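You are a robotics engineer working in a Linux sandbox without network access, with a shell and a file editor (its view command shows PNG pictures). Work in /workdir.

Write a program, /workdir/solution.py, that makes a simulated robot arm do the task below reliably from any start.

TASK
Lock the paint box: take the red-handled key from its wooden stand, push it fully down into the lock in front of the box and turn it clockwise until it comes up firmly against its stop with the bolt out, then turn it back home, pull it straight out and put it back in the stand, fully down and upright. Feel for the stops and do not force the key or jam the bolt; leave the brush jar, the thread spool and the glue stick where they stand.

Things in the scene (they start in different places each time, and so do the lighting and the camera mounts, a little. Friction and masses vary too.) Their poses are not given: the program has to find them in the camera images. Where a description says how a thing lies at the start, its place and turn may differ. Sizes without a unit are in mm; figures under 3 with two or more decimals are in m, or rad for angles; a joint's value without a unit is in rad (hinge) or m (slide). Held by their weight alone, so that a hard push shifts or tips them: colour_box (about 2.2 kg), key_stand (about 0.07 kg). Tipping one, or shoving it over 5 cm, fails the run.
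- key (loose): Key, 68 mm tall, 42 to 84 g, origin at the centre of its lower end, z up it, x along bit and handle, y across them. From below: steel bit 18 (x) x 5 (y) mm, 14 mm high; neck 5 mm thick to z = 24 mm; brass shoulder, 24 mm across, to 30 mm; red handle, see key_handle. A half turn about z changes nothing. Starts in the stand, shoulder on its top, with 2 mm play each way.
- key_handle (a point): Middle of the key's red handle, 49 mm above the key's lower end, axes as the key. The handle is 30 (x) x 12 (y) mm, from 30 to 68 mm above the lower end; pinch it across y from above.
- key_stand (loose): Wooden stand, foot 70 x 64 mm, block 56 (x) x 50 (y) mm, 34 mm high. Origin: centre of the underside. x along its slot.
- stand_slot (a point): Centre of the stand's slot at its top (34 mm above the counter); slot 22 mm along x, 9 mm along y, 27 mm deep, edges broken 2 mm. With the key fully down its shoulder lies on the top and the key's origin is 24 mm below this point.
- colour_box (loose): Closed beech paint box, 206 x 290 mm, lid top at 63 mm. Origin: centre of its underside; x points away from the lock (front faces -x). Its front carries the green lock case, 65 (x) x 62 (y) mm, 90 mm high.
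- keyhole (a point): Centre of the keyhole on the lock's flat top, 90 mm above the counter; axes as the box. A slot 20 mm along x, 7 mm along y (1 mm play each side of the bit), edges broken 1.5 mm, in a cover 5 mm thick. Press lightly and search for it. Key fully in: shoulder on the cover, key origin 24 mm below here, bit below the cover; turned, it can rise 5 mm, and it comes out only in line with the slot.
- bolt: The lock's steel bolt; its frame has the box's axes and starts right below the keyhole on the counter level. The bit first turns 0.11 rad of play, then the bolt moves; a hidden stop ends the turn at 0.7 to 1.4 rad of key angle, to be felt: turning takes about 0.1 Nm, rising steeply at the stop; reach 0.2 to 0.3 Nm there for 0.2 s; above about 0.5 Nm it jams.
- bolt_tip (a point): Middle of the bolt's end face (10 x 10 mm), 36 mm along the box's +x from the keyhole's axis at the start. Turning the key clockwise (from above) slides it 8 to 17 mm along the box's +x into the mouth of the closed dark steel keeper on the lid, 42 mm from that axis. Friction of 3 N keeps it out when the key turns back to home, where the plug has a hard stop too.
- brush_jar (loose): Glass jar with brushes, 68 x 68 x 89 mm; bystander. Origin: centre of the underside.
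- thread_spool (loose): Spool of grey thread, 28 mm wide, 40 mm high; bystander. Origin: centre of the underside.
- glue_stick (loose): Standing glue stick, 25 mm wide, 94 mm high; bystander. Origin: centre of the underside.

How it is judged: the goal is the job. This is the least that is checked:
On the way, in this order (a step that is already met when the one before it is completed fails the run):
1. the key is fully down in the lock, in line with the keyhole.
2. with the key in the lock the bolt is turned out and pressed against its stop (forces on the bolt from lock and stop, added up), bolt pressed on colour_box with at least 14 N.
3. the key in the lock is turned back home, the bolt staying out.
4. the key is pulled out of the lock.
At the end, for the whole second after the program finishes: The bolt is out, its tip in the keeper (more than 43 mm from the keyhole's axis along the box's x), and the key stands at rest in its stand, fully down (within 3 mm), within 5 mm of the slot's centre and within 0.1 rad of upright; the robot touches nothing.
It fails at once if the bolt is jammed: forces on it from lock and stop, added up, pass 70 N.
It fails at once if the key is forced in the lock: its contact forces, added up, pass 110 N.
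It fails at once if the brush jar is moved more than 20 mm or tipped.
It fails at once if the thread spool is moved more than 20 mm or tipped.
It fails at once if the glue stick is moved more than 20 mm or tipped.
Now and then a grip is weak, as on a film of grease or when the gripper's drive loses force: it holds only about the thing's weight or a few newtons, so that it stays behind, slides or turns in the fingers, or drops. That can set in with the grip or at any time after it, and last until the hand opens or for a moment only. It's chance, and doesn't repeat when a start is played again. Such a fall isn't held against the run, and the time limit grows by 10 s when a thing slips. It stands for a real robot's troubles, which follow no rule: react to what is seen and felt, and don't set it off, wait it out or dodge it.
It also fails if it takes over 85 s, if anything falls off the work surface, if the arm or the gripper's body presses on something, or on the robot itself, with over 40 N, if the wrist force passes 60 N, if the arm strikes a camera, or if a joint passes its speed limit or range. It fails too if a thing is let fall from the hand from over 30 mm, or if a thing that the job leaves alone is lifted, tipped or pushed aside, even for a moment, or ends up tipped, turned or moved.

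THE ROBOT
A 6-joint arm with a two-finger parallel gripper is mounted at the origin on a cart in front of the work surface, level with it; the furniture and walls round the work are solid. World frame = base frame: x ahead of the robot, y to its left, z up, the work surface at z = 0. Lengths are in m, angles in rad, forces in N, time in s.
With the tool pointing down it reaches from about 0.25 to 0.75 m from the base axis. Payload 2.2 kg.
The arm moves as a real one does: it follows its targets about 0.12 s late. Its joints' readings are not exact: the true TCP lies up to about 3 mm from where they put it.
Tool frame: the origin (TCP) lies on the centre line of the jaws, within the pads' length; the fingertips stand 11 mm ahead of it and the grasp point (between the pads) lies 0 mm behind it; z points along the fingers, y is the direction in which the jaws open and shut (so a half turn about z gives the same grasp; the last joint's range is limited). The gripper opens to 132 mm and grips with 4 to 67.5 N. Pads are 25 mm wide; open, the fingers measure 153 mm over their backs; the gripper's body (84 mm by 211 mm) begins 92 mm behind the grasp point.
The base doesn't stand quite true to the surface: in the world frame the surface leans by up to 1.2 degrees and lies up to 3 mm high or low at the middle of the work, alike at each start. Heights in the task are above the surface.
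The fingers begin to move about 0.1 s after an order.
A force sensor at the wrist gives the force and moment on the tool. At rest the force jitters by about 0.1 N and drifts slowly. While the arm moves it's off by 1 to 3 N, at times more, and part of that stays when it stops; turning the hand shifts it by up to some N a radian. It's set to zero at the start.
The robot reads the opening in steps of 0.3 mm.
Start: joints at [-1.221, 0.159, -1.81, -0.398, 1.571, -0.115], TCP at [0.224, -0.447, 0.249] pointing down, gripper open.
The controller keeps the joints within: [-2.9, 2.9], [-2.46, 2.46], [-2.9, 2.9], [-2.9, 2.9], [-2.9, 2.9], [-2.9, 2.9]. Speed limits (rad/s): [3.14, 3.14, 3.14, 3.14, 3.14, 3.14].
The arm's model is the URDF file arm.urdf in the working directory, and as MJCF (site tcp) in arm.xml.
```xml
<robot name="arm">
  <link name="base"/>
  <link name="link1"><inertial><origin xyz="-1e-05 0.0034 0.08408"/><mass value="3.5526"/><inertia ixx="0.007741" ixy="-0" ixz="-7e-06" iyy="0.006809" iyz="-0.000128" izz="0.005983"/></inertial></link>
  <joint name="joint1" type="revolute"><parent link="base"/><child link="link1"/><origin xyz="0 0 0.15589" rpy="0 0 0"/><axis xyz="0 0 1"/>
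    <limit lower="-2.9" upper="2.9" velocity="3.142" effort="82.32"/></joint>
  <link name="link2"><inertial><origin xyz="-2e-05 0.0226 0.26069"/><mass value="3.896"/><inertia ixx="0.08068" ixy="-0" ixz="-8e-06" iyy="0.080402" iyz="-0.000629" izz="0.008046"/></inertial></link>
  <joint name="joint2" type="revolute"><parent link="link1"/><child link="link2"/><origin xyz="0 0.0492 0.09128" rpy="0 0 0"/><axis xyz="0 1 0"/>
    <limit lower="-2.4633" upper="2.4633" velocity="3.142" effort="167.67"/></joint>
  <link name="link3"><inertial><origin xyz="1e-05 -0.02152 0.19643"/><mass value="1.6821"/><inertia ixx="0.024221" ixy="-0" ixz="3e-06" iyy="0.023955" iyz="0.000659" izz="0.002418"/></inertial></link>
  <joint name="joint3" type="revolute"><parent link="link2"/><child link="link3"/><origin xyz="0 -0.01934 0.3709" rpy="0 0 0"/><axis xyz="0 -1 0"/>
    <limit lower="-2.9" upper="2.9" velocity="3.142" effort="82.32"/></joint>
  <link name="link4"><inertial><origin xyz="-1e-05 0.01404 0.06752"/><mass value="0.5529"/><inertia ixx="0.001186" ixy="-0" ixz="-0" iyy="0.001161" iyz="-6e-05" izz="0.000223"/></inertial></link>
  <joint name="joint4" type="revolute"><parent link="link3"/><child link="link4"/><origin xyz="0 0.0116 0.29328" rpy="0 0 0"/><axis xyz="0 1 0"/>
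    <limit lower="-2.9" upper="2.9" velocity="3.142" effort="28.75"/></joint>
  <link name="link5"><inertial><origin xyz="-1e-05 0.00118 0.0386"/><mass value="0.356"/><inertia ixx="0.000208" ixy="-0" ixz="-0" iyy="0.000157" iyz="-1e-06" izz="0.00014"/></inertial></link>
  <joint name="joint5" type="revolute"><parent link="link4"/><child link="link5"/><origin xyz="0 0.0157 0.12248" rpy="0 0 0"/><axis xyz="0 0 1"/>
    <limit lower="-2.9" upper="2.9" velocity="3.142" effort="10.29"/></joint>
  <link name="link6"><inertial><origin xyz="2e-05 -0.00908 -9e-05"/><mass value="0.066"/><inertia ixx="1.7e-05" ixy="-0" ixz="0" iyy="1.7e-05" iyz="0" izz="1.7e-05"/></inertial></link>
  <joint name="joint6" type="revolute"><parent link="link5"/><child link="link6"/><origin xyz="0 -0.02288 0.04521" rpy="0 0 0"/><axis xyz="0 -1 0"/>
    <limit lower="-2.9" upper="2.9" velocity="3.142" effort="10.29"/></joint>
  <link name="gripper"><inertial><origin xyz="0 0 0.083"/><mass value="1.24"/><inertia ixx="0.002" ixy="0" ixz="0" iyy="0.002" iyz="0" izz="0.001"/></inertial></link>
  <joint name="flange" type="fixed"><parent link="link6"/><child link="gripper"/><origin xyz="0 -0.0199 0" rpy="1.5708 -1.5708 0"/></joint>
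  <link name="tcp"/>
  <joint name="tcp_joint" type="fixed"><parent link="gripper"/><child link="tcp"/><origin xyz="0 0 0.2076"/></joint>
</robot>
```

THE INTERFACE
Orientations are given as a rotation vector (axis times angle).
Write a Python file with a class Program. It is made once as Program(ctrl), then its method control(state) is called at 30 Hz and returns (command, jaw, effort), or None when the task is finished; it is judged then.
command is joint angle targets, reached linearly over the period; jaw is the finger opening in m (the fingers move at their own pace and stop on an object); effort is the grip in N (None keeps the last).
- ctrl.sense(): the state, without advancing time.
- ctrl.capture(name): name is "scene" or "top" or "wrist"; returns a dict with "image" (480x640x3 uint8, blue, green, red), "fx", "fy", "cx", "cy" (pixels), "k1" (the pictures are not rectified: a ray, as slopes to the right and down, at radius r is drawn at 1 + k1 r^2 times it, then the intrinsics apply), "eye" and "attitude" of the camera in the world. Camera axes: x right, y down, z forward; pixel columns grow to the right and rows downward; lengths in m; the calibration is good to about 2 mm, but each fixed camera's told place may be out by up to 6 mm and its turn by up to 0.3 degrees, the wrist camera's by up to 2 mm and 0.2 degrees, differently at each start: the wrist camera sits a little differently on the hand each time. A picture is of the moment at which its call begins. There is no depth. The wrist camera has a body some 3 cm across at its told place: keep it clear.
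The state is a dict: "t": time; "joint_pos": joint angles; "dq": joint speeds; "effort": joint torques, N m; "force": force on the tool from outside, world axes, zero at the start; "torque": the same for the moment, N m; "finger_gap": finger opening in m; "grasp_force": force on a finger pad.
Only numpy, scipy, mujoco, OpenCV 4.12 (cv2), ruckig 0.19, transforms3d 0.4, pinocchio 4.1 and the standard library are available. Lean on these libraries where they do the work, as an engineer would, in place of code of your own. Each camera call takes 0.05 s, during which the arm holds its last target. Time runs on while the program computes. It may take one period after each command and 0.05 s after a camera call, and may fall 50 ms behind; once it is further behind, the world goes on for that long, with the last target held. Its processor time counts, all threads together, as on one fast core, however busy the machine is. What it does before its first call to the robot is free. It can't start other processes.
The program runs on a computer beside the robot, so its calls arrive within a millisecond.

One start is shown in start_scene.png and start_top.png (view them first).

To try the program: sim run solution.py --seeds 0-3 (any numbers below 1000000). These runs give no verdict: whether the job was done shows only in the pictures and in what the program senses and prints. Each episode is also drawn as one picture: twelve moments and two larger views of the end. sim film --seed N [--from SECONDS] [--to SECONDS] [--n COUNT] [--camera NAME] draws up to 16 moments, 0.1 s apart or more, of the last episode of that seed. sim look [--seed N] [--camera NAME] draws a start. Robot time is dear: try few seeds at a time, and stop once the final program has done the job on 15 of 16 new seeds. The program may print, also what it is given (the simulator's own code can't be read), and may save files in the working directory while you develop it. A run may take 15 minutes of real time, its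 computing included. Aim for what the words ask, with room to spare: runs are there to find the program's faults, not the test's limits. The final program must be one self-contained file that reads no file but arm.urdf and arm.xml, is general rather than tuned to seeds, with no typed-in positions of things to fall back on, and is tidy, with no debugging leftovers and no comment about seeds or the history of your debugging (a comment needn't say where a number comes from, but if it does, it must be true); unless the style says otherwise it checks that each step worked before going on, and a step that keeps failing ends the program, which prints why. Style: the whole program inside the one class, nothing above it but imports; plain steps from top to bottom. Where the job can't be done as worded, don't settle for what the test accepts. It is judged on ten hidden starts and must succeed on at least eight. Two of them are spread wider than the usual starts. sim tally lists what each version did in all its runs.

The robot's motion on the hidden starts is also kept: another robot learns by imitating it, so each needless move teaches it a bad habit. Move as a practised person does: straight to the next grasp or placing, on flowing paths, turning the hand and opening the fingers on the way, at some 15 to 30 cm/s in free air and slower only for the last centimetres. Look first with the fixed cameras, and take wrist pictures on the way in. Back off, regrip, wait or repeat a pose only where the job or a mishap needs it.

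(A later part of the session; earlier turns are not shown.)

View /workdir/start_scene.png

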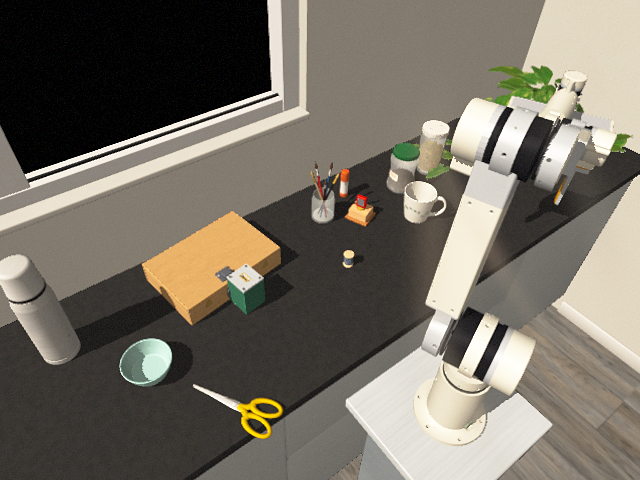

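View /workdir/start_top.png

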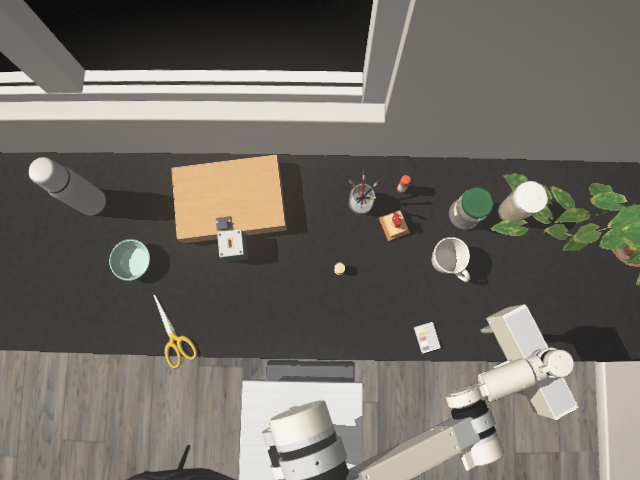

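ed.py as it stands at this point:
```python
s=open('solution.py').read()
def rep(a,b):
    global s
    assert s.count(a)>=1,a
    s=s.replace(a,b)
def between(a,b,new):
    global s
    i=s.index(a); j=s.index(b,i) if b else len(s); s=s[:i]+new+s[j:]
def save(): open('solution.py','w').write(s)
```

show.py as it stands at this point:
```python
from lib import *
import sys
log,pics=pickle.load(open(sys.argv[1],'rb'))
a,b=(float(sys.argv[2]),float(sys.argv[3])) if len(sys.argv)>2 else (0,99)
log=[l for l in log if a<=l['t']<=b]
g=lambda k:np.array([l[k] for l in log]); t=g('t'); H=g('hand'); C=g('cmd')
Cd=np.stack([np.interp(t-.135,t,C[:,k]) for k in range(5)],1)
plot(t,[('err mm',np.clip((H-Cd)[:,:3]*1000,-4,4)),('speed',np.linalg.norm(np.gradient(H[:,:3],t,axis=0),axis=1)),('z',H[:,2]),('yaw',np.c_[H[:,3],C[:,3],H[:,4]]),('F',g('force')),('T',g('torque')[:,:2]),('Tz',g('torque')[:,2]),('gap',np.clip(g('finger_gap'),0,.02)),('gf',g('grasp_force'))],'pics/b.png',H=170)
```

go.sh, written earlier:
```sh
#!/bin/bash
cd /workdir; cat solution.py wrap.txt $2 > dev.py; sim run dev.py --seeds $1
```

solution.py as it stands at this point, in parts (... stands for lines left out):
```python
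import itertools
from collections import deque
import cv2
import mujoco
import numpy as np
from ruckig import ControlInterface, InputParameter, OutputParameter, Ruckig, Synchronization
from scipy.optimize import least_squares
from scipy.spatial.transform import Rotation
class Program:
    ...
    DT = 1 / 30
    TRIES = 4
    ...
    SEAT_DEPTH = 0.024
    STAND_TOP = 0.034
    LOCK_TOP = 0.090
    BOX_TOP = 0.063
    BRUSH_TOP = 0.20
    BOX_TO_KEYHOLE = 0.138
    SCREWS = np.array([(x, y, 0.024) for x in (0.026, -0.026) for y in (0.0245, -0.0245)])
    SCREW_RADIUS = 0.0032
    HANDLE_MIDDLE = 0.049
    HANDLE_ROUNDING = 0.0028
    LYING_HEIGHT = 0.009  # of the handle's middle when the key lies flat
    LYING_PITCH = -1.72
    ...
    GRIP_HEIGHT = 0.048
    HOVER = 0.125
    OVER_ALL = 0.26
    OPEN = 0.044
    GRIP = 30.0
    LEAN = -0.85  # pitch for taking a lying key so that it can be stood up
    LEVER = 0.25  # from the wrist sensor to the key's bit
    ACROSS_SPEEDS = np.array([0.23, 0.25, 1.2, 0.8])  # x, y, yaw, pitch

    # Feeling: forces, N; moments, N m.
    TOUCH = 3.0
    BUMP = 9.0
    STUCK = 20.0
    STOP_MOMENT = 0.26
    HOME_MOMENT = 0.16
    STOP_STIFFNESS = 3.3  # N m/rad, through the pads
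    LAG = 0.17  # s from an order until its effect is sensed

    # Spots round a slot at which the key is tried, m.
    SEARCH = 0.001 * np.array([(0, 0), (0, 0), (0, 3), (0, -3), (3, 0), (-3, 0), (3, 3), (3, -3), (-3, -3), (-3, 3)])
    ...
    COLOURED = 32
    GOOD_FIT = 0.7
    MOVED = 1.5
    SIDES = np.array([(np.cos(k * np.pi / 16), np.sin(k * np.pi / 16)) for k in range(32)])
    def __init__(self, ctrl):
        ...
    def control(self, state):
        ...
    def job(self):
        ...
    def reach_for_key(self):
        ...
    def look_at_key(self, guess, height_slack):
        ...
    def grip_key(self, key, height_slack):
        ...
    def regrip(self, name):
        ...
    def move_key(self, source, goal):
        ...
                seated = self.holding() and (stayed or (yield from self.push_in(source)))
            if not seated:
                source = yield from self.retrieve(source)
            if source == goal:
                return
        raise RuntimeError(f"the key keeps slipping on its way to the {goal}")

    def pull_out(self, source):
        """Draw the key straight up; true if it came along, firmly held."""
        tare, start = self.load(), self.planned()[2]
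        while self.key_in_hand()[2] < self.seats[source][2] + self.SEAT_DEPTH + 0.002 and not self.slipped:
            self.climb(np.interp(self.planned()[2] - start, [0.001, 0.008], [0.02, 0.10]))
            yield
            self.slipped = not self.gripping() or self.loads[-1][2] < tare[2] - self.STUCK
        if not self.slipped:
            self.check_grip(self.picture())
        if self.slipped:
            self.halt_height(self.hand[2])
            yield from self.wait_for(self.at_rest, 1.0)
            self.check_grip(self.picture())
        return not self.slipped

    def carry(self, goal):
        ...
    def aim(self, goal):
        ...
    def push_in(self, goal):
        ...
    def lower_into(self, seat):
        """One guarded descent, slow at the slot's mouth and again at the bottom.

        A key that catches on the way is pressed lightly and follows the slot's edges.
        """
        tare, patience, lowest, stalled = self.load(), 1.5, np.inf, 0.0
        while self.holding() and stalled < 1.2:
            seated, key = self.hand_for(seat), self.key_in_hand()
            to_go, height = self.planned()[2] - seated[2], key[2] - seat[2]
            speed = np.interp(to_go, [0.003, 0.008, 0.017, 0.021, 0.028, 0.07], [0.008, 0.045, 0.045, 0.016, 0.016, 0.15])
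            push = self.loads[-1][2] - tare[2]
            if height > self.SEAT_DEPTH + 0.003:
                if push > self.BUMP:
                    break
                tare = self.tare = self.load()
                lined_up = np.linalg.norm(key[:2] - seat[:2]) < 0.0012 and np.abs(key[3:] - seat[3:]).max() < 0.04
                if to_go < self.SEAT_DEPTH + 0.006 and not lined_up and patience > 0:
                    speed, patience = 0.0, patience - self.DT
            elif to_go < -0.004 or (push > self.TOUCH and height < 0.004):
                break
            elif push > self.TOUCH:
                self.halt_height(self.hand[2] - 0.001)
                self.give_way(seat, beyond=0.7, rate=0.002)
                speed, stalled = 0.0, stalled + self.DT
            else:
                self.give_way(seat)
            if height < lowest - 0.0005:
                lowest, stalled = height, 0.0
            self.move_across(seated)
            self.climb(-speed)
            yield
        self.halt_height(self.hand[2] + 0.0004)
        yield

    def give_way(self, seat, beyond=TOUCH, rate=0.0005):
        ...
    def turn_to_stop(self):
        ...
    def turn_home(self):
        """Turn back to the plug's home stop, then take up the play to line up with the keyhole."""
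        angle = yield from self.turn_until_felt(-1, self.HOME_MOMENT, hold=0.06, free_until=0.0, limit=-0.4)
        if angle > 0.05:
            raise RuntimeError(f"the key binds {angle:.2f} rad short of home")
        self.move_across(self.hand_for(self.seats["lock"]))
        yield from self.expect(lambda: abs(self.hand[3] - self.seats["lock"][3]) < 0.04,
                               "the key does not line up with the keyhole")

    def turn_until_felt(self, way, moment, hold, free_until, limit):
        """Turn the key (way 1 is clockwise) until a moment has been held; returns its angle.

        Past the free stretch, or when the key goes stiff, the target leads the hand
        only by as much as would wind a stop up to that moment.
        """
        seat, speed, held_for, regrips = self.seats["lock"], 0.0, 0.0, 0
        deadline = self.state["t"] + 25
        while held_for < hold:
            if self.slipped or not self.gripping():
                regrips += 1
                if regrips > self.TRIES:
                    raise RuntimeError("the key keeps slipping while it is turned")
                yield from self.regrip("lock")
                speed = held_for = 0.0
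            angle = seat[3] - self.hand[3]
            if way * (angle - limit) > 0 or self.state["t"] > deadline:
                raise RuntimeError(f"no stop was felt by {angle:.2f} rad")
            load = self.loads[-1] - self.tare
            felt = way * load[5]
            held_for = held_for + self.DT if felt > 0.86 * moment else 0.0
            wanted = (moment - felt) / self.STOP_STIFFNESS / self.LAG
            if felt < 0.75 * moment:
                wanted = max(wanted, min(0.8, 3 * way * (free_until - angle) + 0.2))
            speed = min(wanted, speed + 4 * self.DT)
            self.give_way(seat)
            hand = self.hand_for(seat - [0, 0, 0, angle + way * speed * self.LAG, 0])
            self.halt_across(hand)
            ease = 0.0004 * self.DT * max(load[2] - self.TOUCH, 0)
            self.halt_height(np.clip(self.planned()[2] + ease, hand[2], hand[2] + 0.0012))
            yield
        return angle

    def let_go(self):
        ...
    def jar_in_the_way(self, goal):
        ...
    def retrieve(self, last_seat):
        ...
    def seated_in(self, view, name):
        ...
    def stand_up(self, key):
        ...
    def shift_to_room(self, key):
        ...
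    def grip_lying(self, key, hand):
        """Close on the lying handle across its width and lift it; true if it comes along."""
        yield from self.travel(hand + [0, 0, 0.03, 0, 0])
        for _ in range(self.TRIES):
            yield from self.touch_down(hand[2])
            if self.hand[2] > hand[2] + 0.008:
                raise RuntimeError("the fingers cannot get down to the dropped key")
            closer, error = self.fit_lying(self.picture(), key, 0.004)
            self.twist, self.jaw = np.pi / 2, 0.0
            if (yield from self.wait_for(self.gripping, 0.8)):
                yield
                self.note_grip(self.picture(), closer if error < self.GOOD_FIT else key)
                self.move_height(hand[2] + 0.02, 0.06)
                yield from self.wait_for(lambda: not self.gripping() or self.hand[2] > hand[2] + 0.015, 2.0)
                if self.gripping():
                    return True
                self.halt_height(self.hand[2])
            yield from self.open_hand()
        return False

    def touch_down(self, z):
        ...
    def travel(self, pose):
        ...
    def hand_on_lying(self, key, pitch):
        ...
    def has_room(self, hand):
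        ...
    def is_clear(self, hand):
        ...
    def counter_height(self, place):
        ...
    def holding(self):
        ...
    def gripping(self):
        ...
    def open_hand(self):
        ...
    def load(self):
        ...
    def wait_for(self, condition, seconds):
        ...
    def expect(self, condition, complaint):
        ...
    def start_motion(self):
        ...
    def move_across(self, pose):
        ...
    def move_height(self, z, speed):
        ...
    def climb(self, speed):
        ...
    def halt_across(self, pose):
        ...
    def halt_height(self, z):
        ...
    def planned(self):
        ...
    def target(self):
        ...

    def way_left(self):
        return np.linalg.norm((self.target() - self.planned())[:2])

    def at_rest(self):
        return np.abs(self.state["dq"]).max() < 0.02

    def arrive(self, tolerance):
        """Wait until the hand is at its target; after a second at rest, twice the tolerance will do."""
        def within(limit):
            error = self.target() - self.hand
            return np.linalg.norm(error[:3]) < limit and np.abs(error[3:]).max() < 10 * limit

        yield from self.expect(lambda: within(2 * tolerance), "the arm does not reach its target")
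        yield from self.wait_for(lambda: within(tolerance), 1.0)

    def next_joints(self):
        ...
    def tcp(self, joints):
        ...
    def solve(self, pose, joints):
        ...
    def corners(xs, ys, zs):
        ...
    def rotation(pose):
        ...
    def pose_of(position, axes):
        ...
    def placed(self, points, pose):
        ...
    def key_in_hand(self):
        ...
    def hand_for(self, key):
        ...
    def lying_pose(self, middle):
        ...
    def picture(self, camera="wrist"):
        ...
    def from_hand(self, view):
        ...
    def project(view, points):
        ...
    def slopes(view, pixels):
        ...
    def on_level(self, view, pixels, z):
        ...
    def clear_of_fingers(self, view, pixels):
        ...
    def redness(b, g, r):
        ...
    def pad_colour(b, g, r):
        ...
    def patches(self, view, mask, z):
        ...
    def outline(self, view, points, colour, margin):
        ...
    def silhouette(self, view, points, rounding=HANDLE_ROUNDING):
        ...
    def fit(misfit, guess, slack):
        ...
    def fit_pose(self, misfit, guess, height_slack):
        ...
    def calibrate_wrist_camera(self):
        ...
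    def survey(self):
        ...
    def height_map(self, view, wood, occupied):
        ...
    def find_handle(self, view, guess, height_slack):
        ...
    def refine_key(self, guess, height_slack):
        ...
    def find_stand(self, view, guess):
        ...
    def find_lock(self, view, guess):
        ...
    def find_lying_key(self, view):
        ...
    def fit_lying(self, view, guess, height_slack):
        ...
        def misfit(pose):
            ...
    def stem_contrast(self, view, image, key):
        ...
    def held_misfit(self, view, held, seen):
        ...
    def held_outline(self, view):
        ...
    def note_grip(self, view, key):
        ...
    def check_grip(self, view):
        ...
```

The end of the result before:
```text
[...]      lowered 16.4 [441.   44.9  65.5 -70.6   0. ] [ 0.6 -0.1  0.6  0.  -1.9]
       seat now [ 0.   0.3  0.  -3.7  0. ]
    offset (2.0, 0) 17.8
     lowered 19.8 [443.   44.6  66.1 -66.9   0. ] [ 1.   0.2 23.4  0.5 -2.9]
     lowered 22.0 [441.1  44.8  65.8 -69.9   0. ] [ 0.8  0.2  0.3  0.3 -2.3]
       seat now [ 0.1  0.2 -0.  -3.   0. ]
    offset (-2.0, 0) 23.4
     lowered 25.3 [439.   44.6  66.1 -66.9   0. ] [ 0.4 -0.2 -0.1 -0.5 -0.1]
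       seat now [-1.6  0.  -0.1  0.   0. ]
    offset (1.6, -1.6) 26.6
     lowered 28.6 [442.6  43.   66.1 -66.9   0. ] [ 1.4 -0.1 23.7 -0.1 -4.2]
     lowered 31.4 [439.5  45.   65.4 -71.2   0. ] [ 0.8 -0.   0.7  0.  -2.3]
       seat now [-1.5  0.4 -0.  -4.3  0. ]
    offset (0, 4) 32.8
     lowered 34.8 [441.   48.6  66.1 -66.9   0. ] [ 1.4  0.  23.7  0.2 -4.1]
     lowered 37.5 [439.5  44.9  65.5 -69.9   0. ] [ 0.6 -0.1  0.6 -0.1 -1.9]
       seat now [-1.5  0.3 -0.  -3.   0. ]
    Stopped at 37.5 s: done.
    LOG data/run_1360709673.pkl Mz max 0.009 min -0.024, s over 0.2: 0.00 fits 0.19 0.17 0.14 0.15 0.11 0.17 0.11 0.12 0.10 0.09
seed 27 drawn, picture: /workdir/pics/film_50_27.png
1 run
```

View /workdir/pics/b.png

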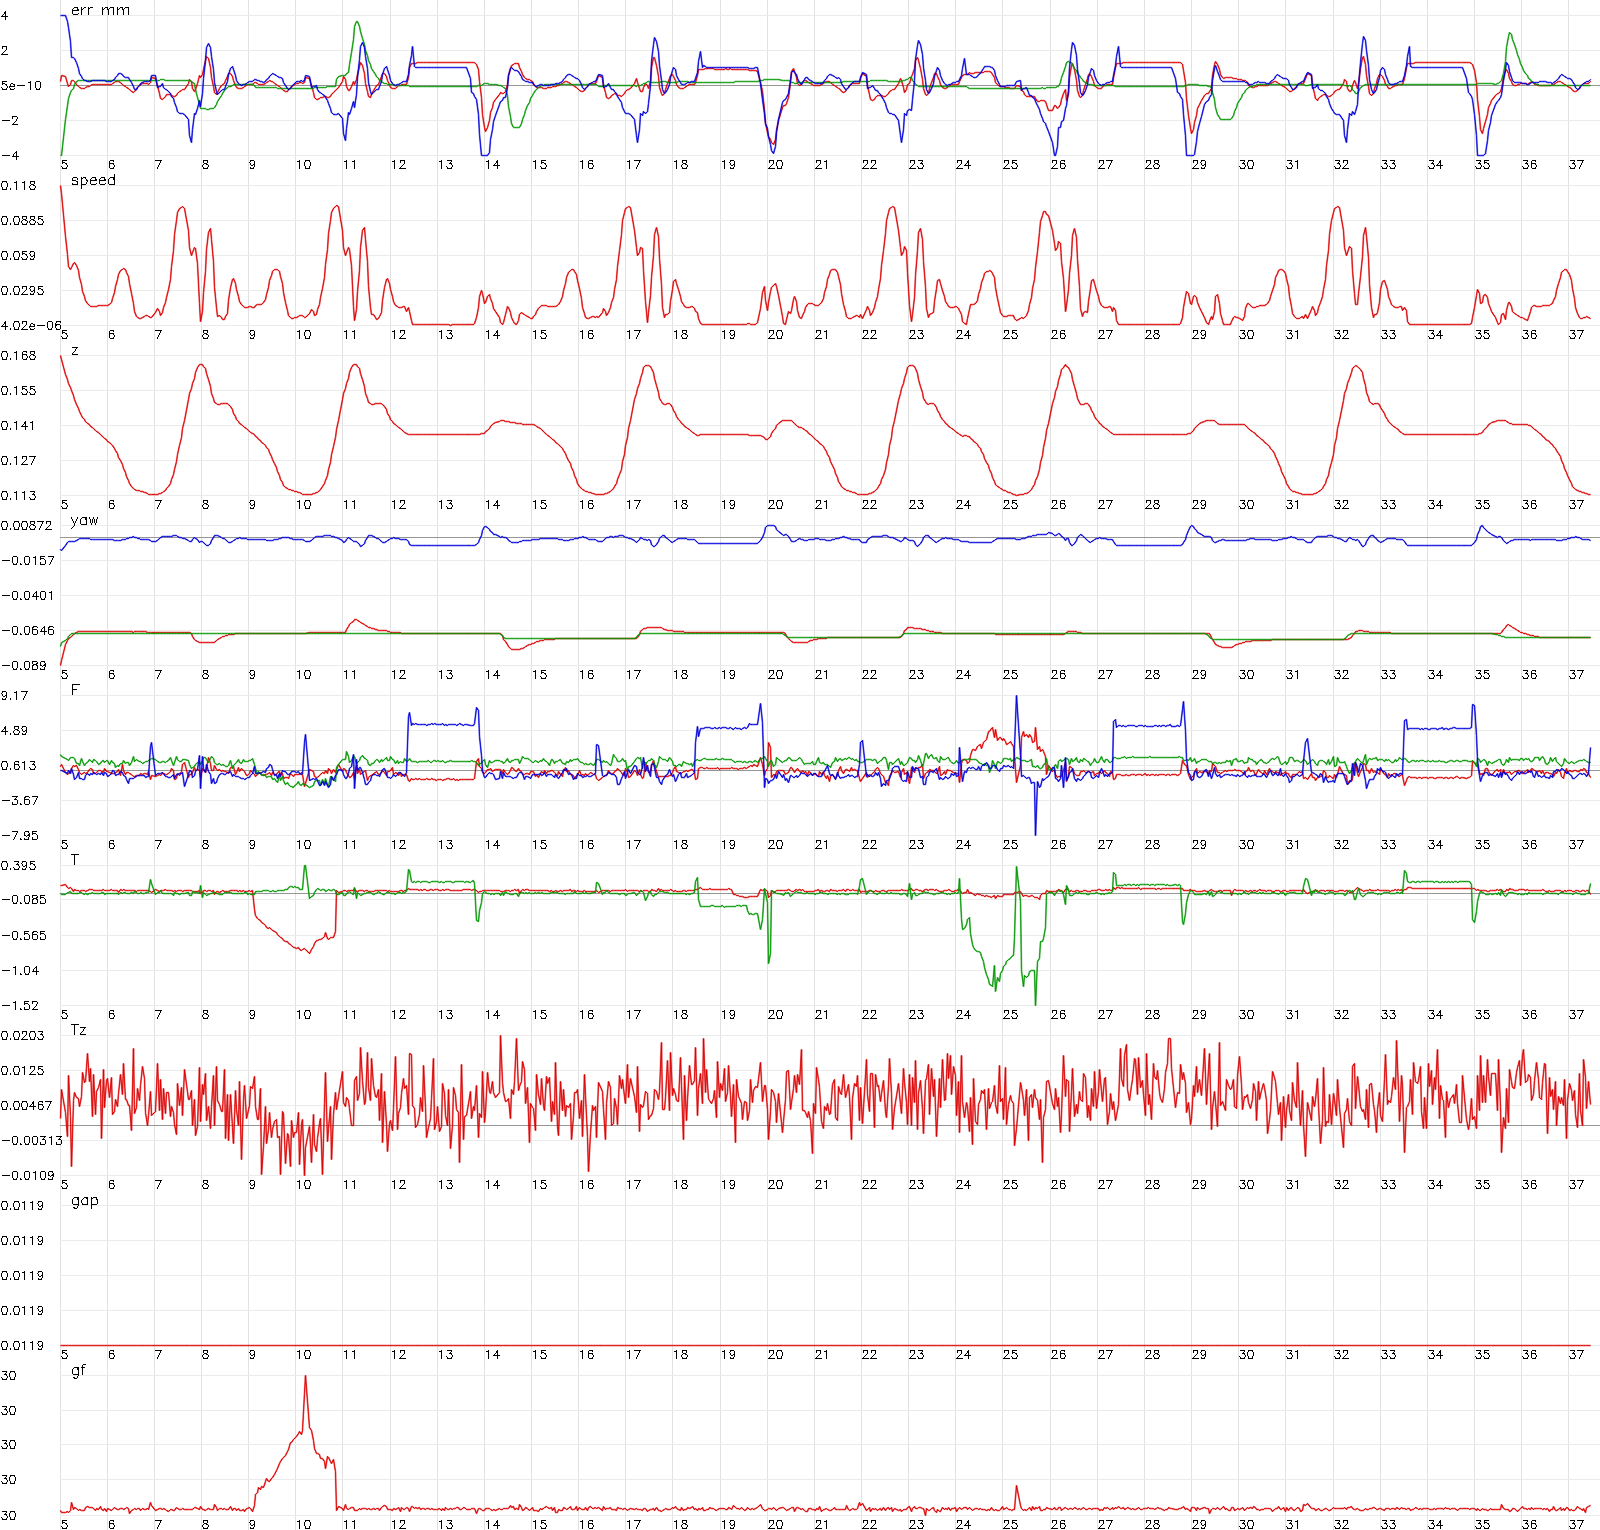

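```bash
cd /workdir; python - <<'E'
from ed import *
rep("stalled < 1.2","stalled < 0.8")
rep("STUCK = 20.0","STUCK = 7.0")
between('''        self.move_across(self.hand_for(self.seats["lock"]))
        yield from self.expect(lambda: abs(self.hand[3]''','''
    def turn_until_felt''','')
rep('"""Turn back to the plug\'s home stop, then take up the play to line up with the keyhole."""','"""Turn back until the plug\'s home stop is felt."""')
between("    def pull_out","        if not self.slipped:\n            self.check_grip",'''    def pull_out(self, source):
        """Line the key up with the slot and draw it straight out; true if it came along, firmly held."""
        seat = self.seats[source]
        self.move_across(self.hand_for(seat))
        yield from self.wait_for(lambda: abs(self.hand[3] - seat[3]) < 0.04, 1.5)
        start, free = self.planned()[2], min(self.load()[2], self.tare[2])
        while self.key_in_hand()[2] < seat[2] + self.SEAT_DEPTH + 0.002 and not self.slipped:
            self.climb(np.interp(self.planned()[2] - start, [0.004, 0.011], [0.025, 0.10]))
            yield
            self.slipped = not self.gripping() or max(self.loads[-1][2], self.loads[-2][2]) < free - self.STUCK
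''')
save()
E
cat > weak.txt <<'E'
_B2 = Program
class Program(_B2):
    _mode = None; _done = (); _ph = ''
    def jar_in_the_way(s, g): return True
    def pull_out(s, src):
        if src not in s._done: s._done += (src,); s._mode = 'loose'
        return (yield from _B2.pull_out(s, src))
    def control(s, st):
        if s._mode == 'loose' and s.jaw == 0:
            gone = s.key_in_hand()[2] - min(v[2] for k, v in s.seats.items() if k == s._done[-1]) > .031
            if not gone: st = dict(st, grasp_force=30., finger_gap=.0119)
            else: s._mode = None
        r = _B2.control(s, st)
        if r is None: return None
        if 'lock' in s.seats and s.hand[1] > 0 and s.hand[2] < .12:
            a = s.seats['lock'][3] - s.hand[3]
            if a > .7 and 'turn' not in s._done: s._done += ('turn',); s._mode = 'drive'
        if r[1] > 0: s._mode = None
        if s._mode == 'loose' and s.planned()[2] > s.hand[2] + .0005: return r[0], .0135, r[2]
        if s._mode == 'drive': return r[0], r[1], 4.
        return r
E
./go.sh 26 weak.txt | tee o2.txt; python show.py $(grep LOG o2.txt | awk '{print $2}')
```

View /workdir/pics/b.png

```text
seed 26: ran (5.9 s)
  peaks (forces smoothed over 0.04 s; joint_speed as a share of its limit): {'wrist_N': 23.98, 'joint_speed': 0.22}
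  printed:
     SLIP 3.6 [  0.3 -46.2   0.6] [  0.  -72.6  13.7]
     SLIP 3.9 [  0.  -72.6  13.7] [ -27.9 -112.5  409.4]
    Taking the key again in the stand.
    Stopped at 4.6 s: the key is not standing where it should be.
    LOG data/run_1434522669.pkl Mz max 0.014 min -0.053, s over 0.2: 0.00 fits 0.20 0.41 0.09 0.11 0.07 4.52 1.18 1.48 1.25 1.24 1.54 1.19 1.59 1.16
seed 26 drawn, picture: /workdir/pics/film_51_26.png
1 run
```

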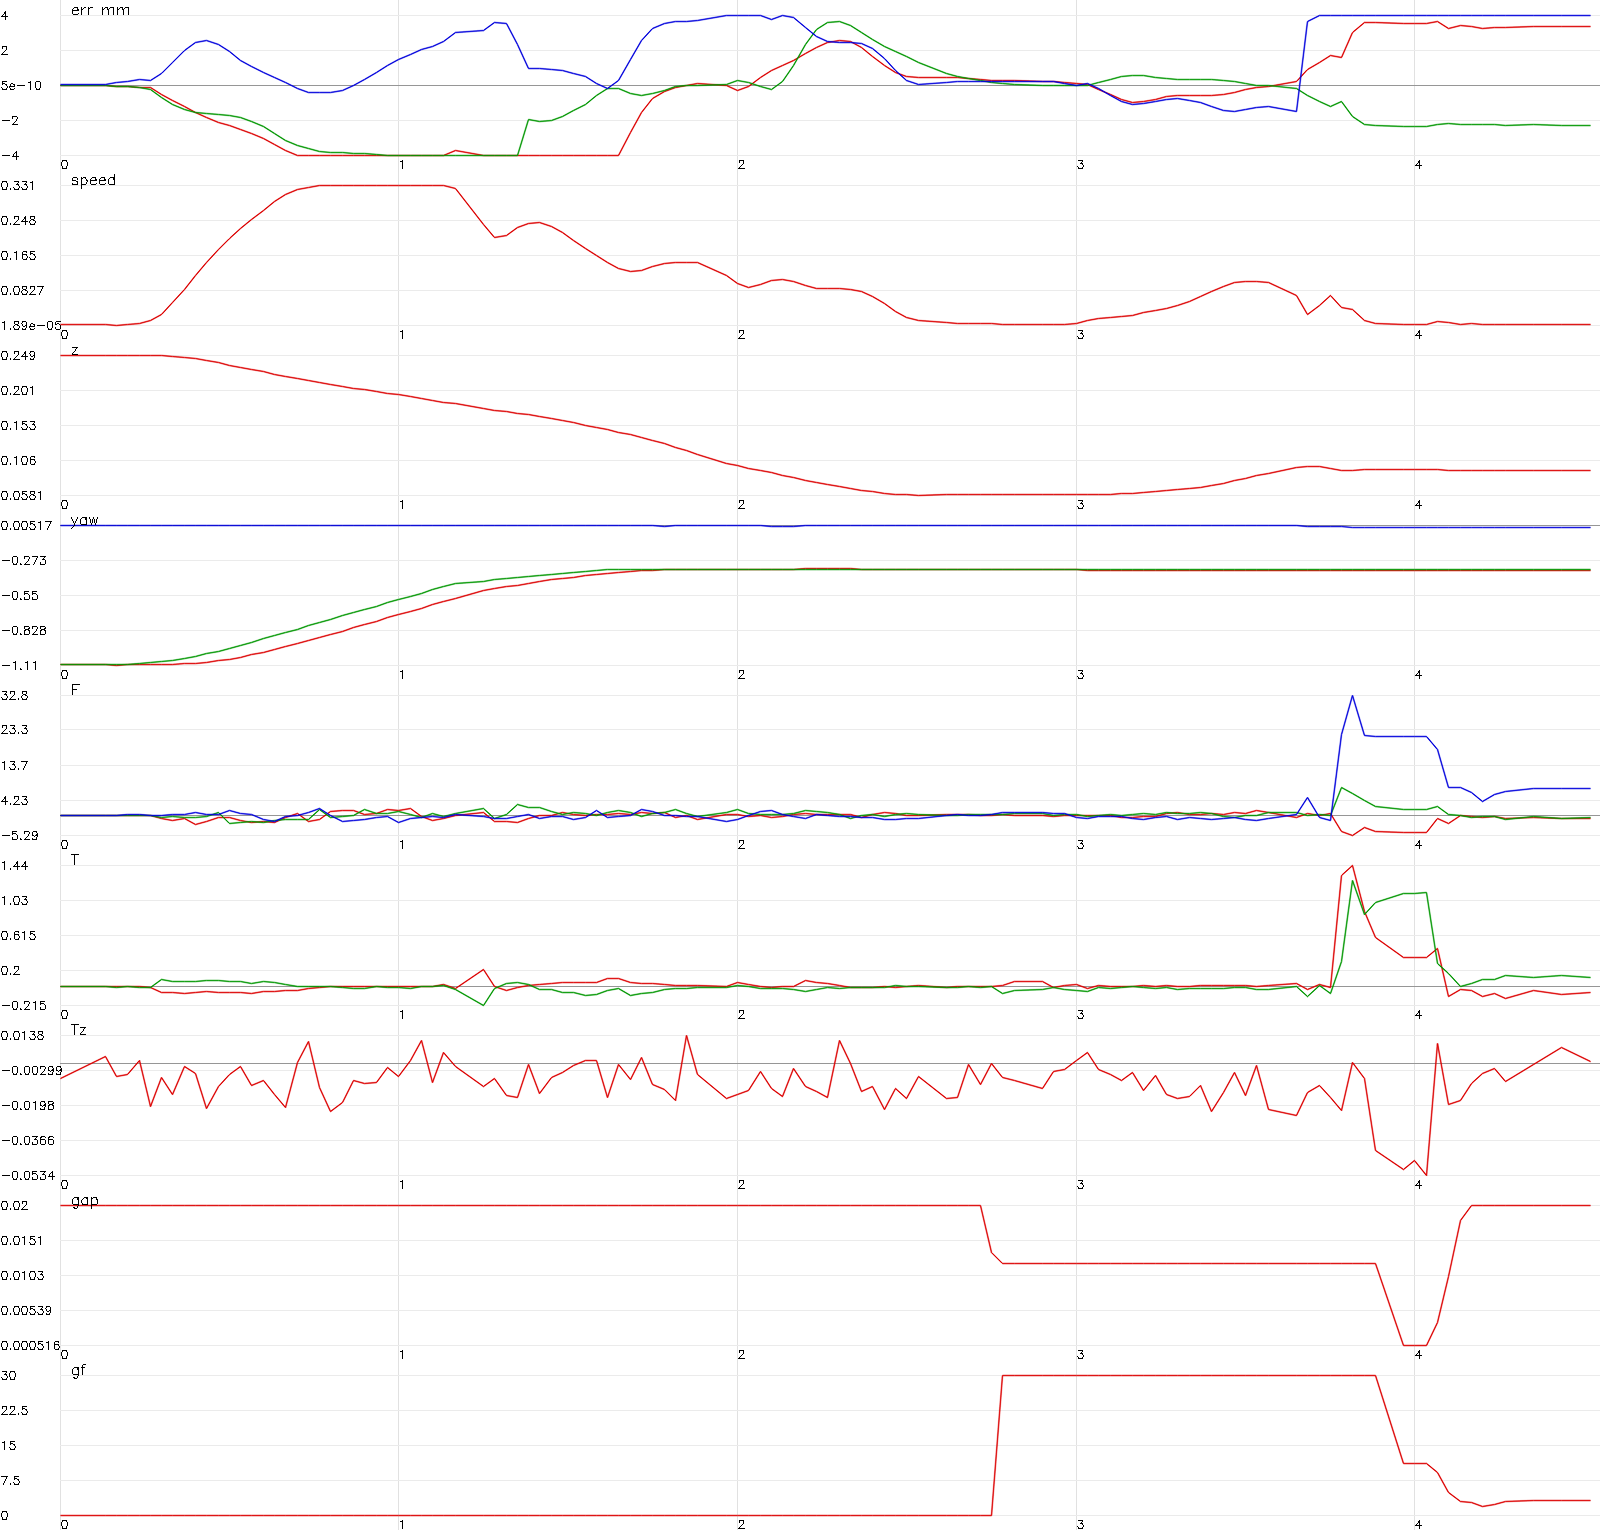

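```bash
cd /workdir; python - <<'E'
from ed import *
rep('''            self.slipped = not self.gripping() or max(self.loads[-1][2], self.loads[-2][2]) < free - self.STUCK
''','''            stuck = max(self.loads[-1][2], self.loads[-2][2]) < free - self.STUCK
            if stuck:
                self.halt_height(self.hand[2])
            self.slipped = stuck or not self.gripping()
''')
rep('''            self.halt_height(self.hand[2])
            yield from self.wait_for(self.at_rest, 1.0)
''','''            yield from self.brake()
''')
rep('''                    return True
                self.halt_height(self.hand[2])
''','''                    return True
                yield from self.brake()
''')
rep('''    def arrive(''','''    def brake(self):
        self.climb(0.0)
        yield
        yield from self.wait_for(lambda: self.height.current_velocity[0] == 0 and self.at_rest(), 1.0)
        self.halt_height(self.planned()[2])

    def arrive(''')
rep("self.height.current_velocity[0] == 0 and self.at_rest()","abs(self.planned()[2] - self.hand[2]) < 0.002 and self.at_rest()")
save()
E
./go.sh 26 weak.txt | tee o2.txt; python show.py $(grep LOG o2.txt | awk '{print $2}')
```

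View /workdir/pics/b.png

```text
seed 26: ran (31.73 s)
  peaks (forces smoothed over 0.04 s; joint_speed as a share of its limit): {'wrist_N': 5.78, 'joint_speed': 0.3}
  printed:
     SLIP 3.6 [  0.3 -46.2   0.6] [  0.  -72.4  14.4]
     SLIP 4.0 [  0.  -72.4  14.4] [ -0.9 -96.2  32.4]
    Taking the key again in the stand.
    Taking the key again in the stand.
     lowered 12.7 [453.9  59.1  65.2  88.8   0. ] [ 0.5 -0.4 -0.  -0.6 -1.4]
    Taking the key again in the lock.
    The bolt is against its stop at 1.43 rad.
     SLIP 21.7 [ -0.4 -47.7   0.5] [ -0.4 -72.8  15.4]
     SLIP 22.1 [ -0.4 -72.8  15.4] [ -0.8 -95.5  45.4]
    Taking the key again in the lock.
     lowered 29.3 [ 453.1 -229.3   12.1 -330.8    0. ] [ 0.5 -0.3 -0.1  0.2 -1.9]
    The box is locked and the key is back in its stand.
    LOG data/run_1551429528.pkl Mz max 0.263 min -0.175, s over 0.2: 0.63 fits 0.20 0.41 0.09 0.11 0.11 0.08 0.14 0.13 0.12 0.11 0.19 0.12 0.10 0.20 0.17 0.33 0.16 1.21 0.93 0.31 0.25 0.09
seed 26 drawn, picture: /workdir/pics/film_52_26.png
1 run
```

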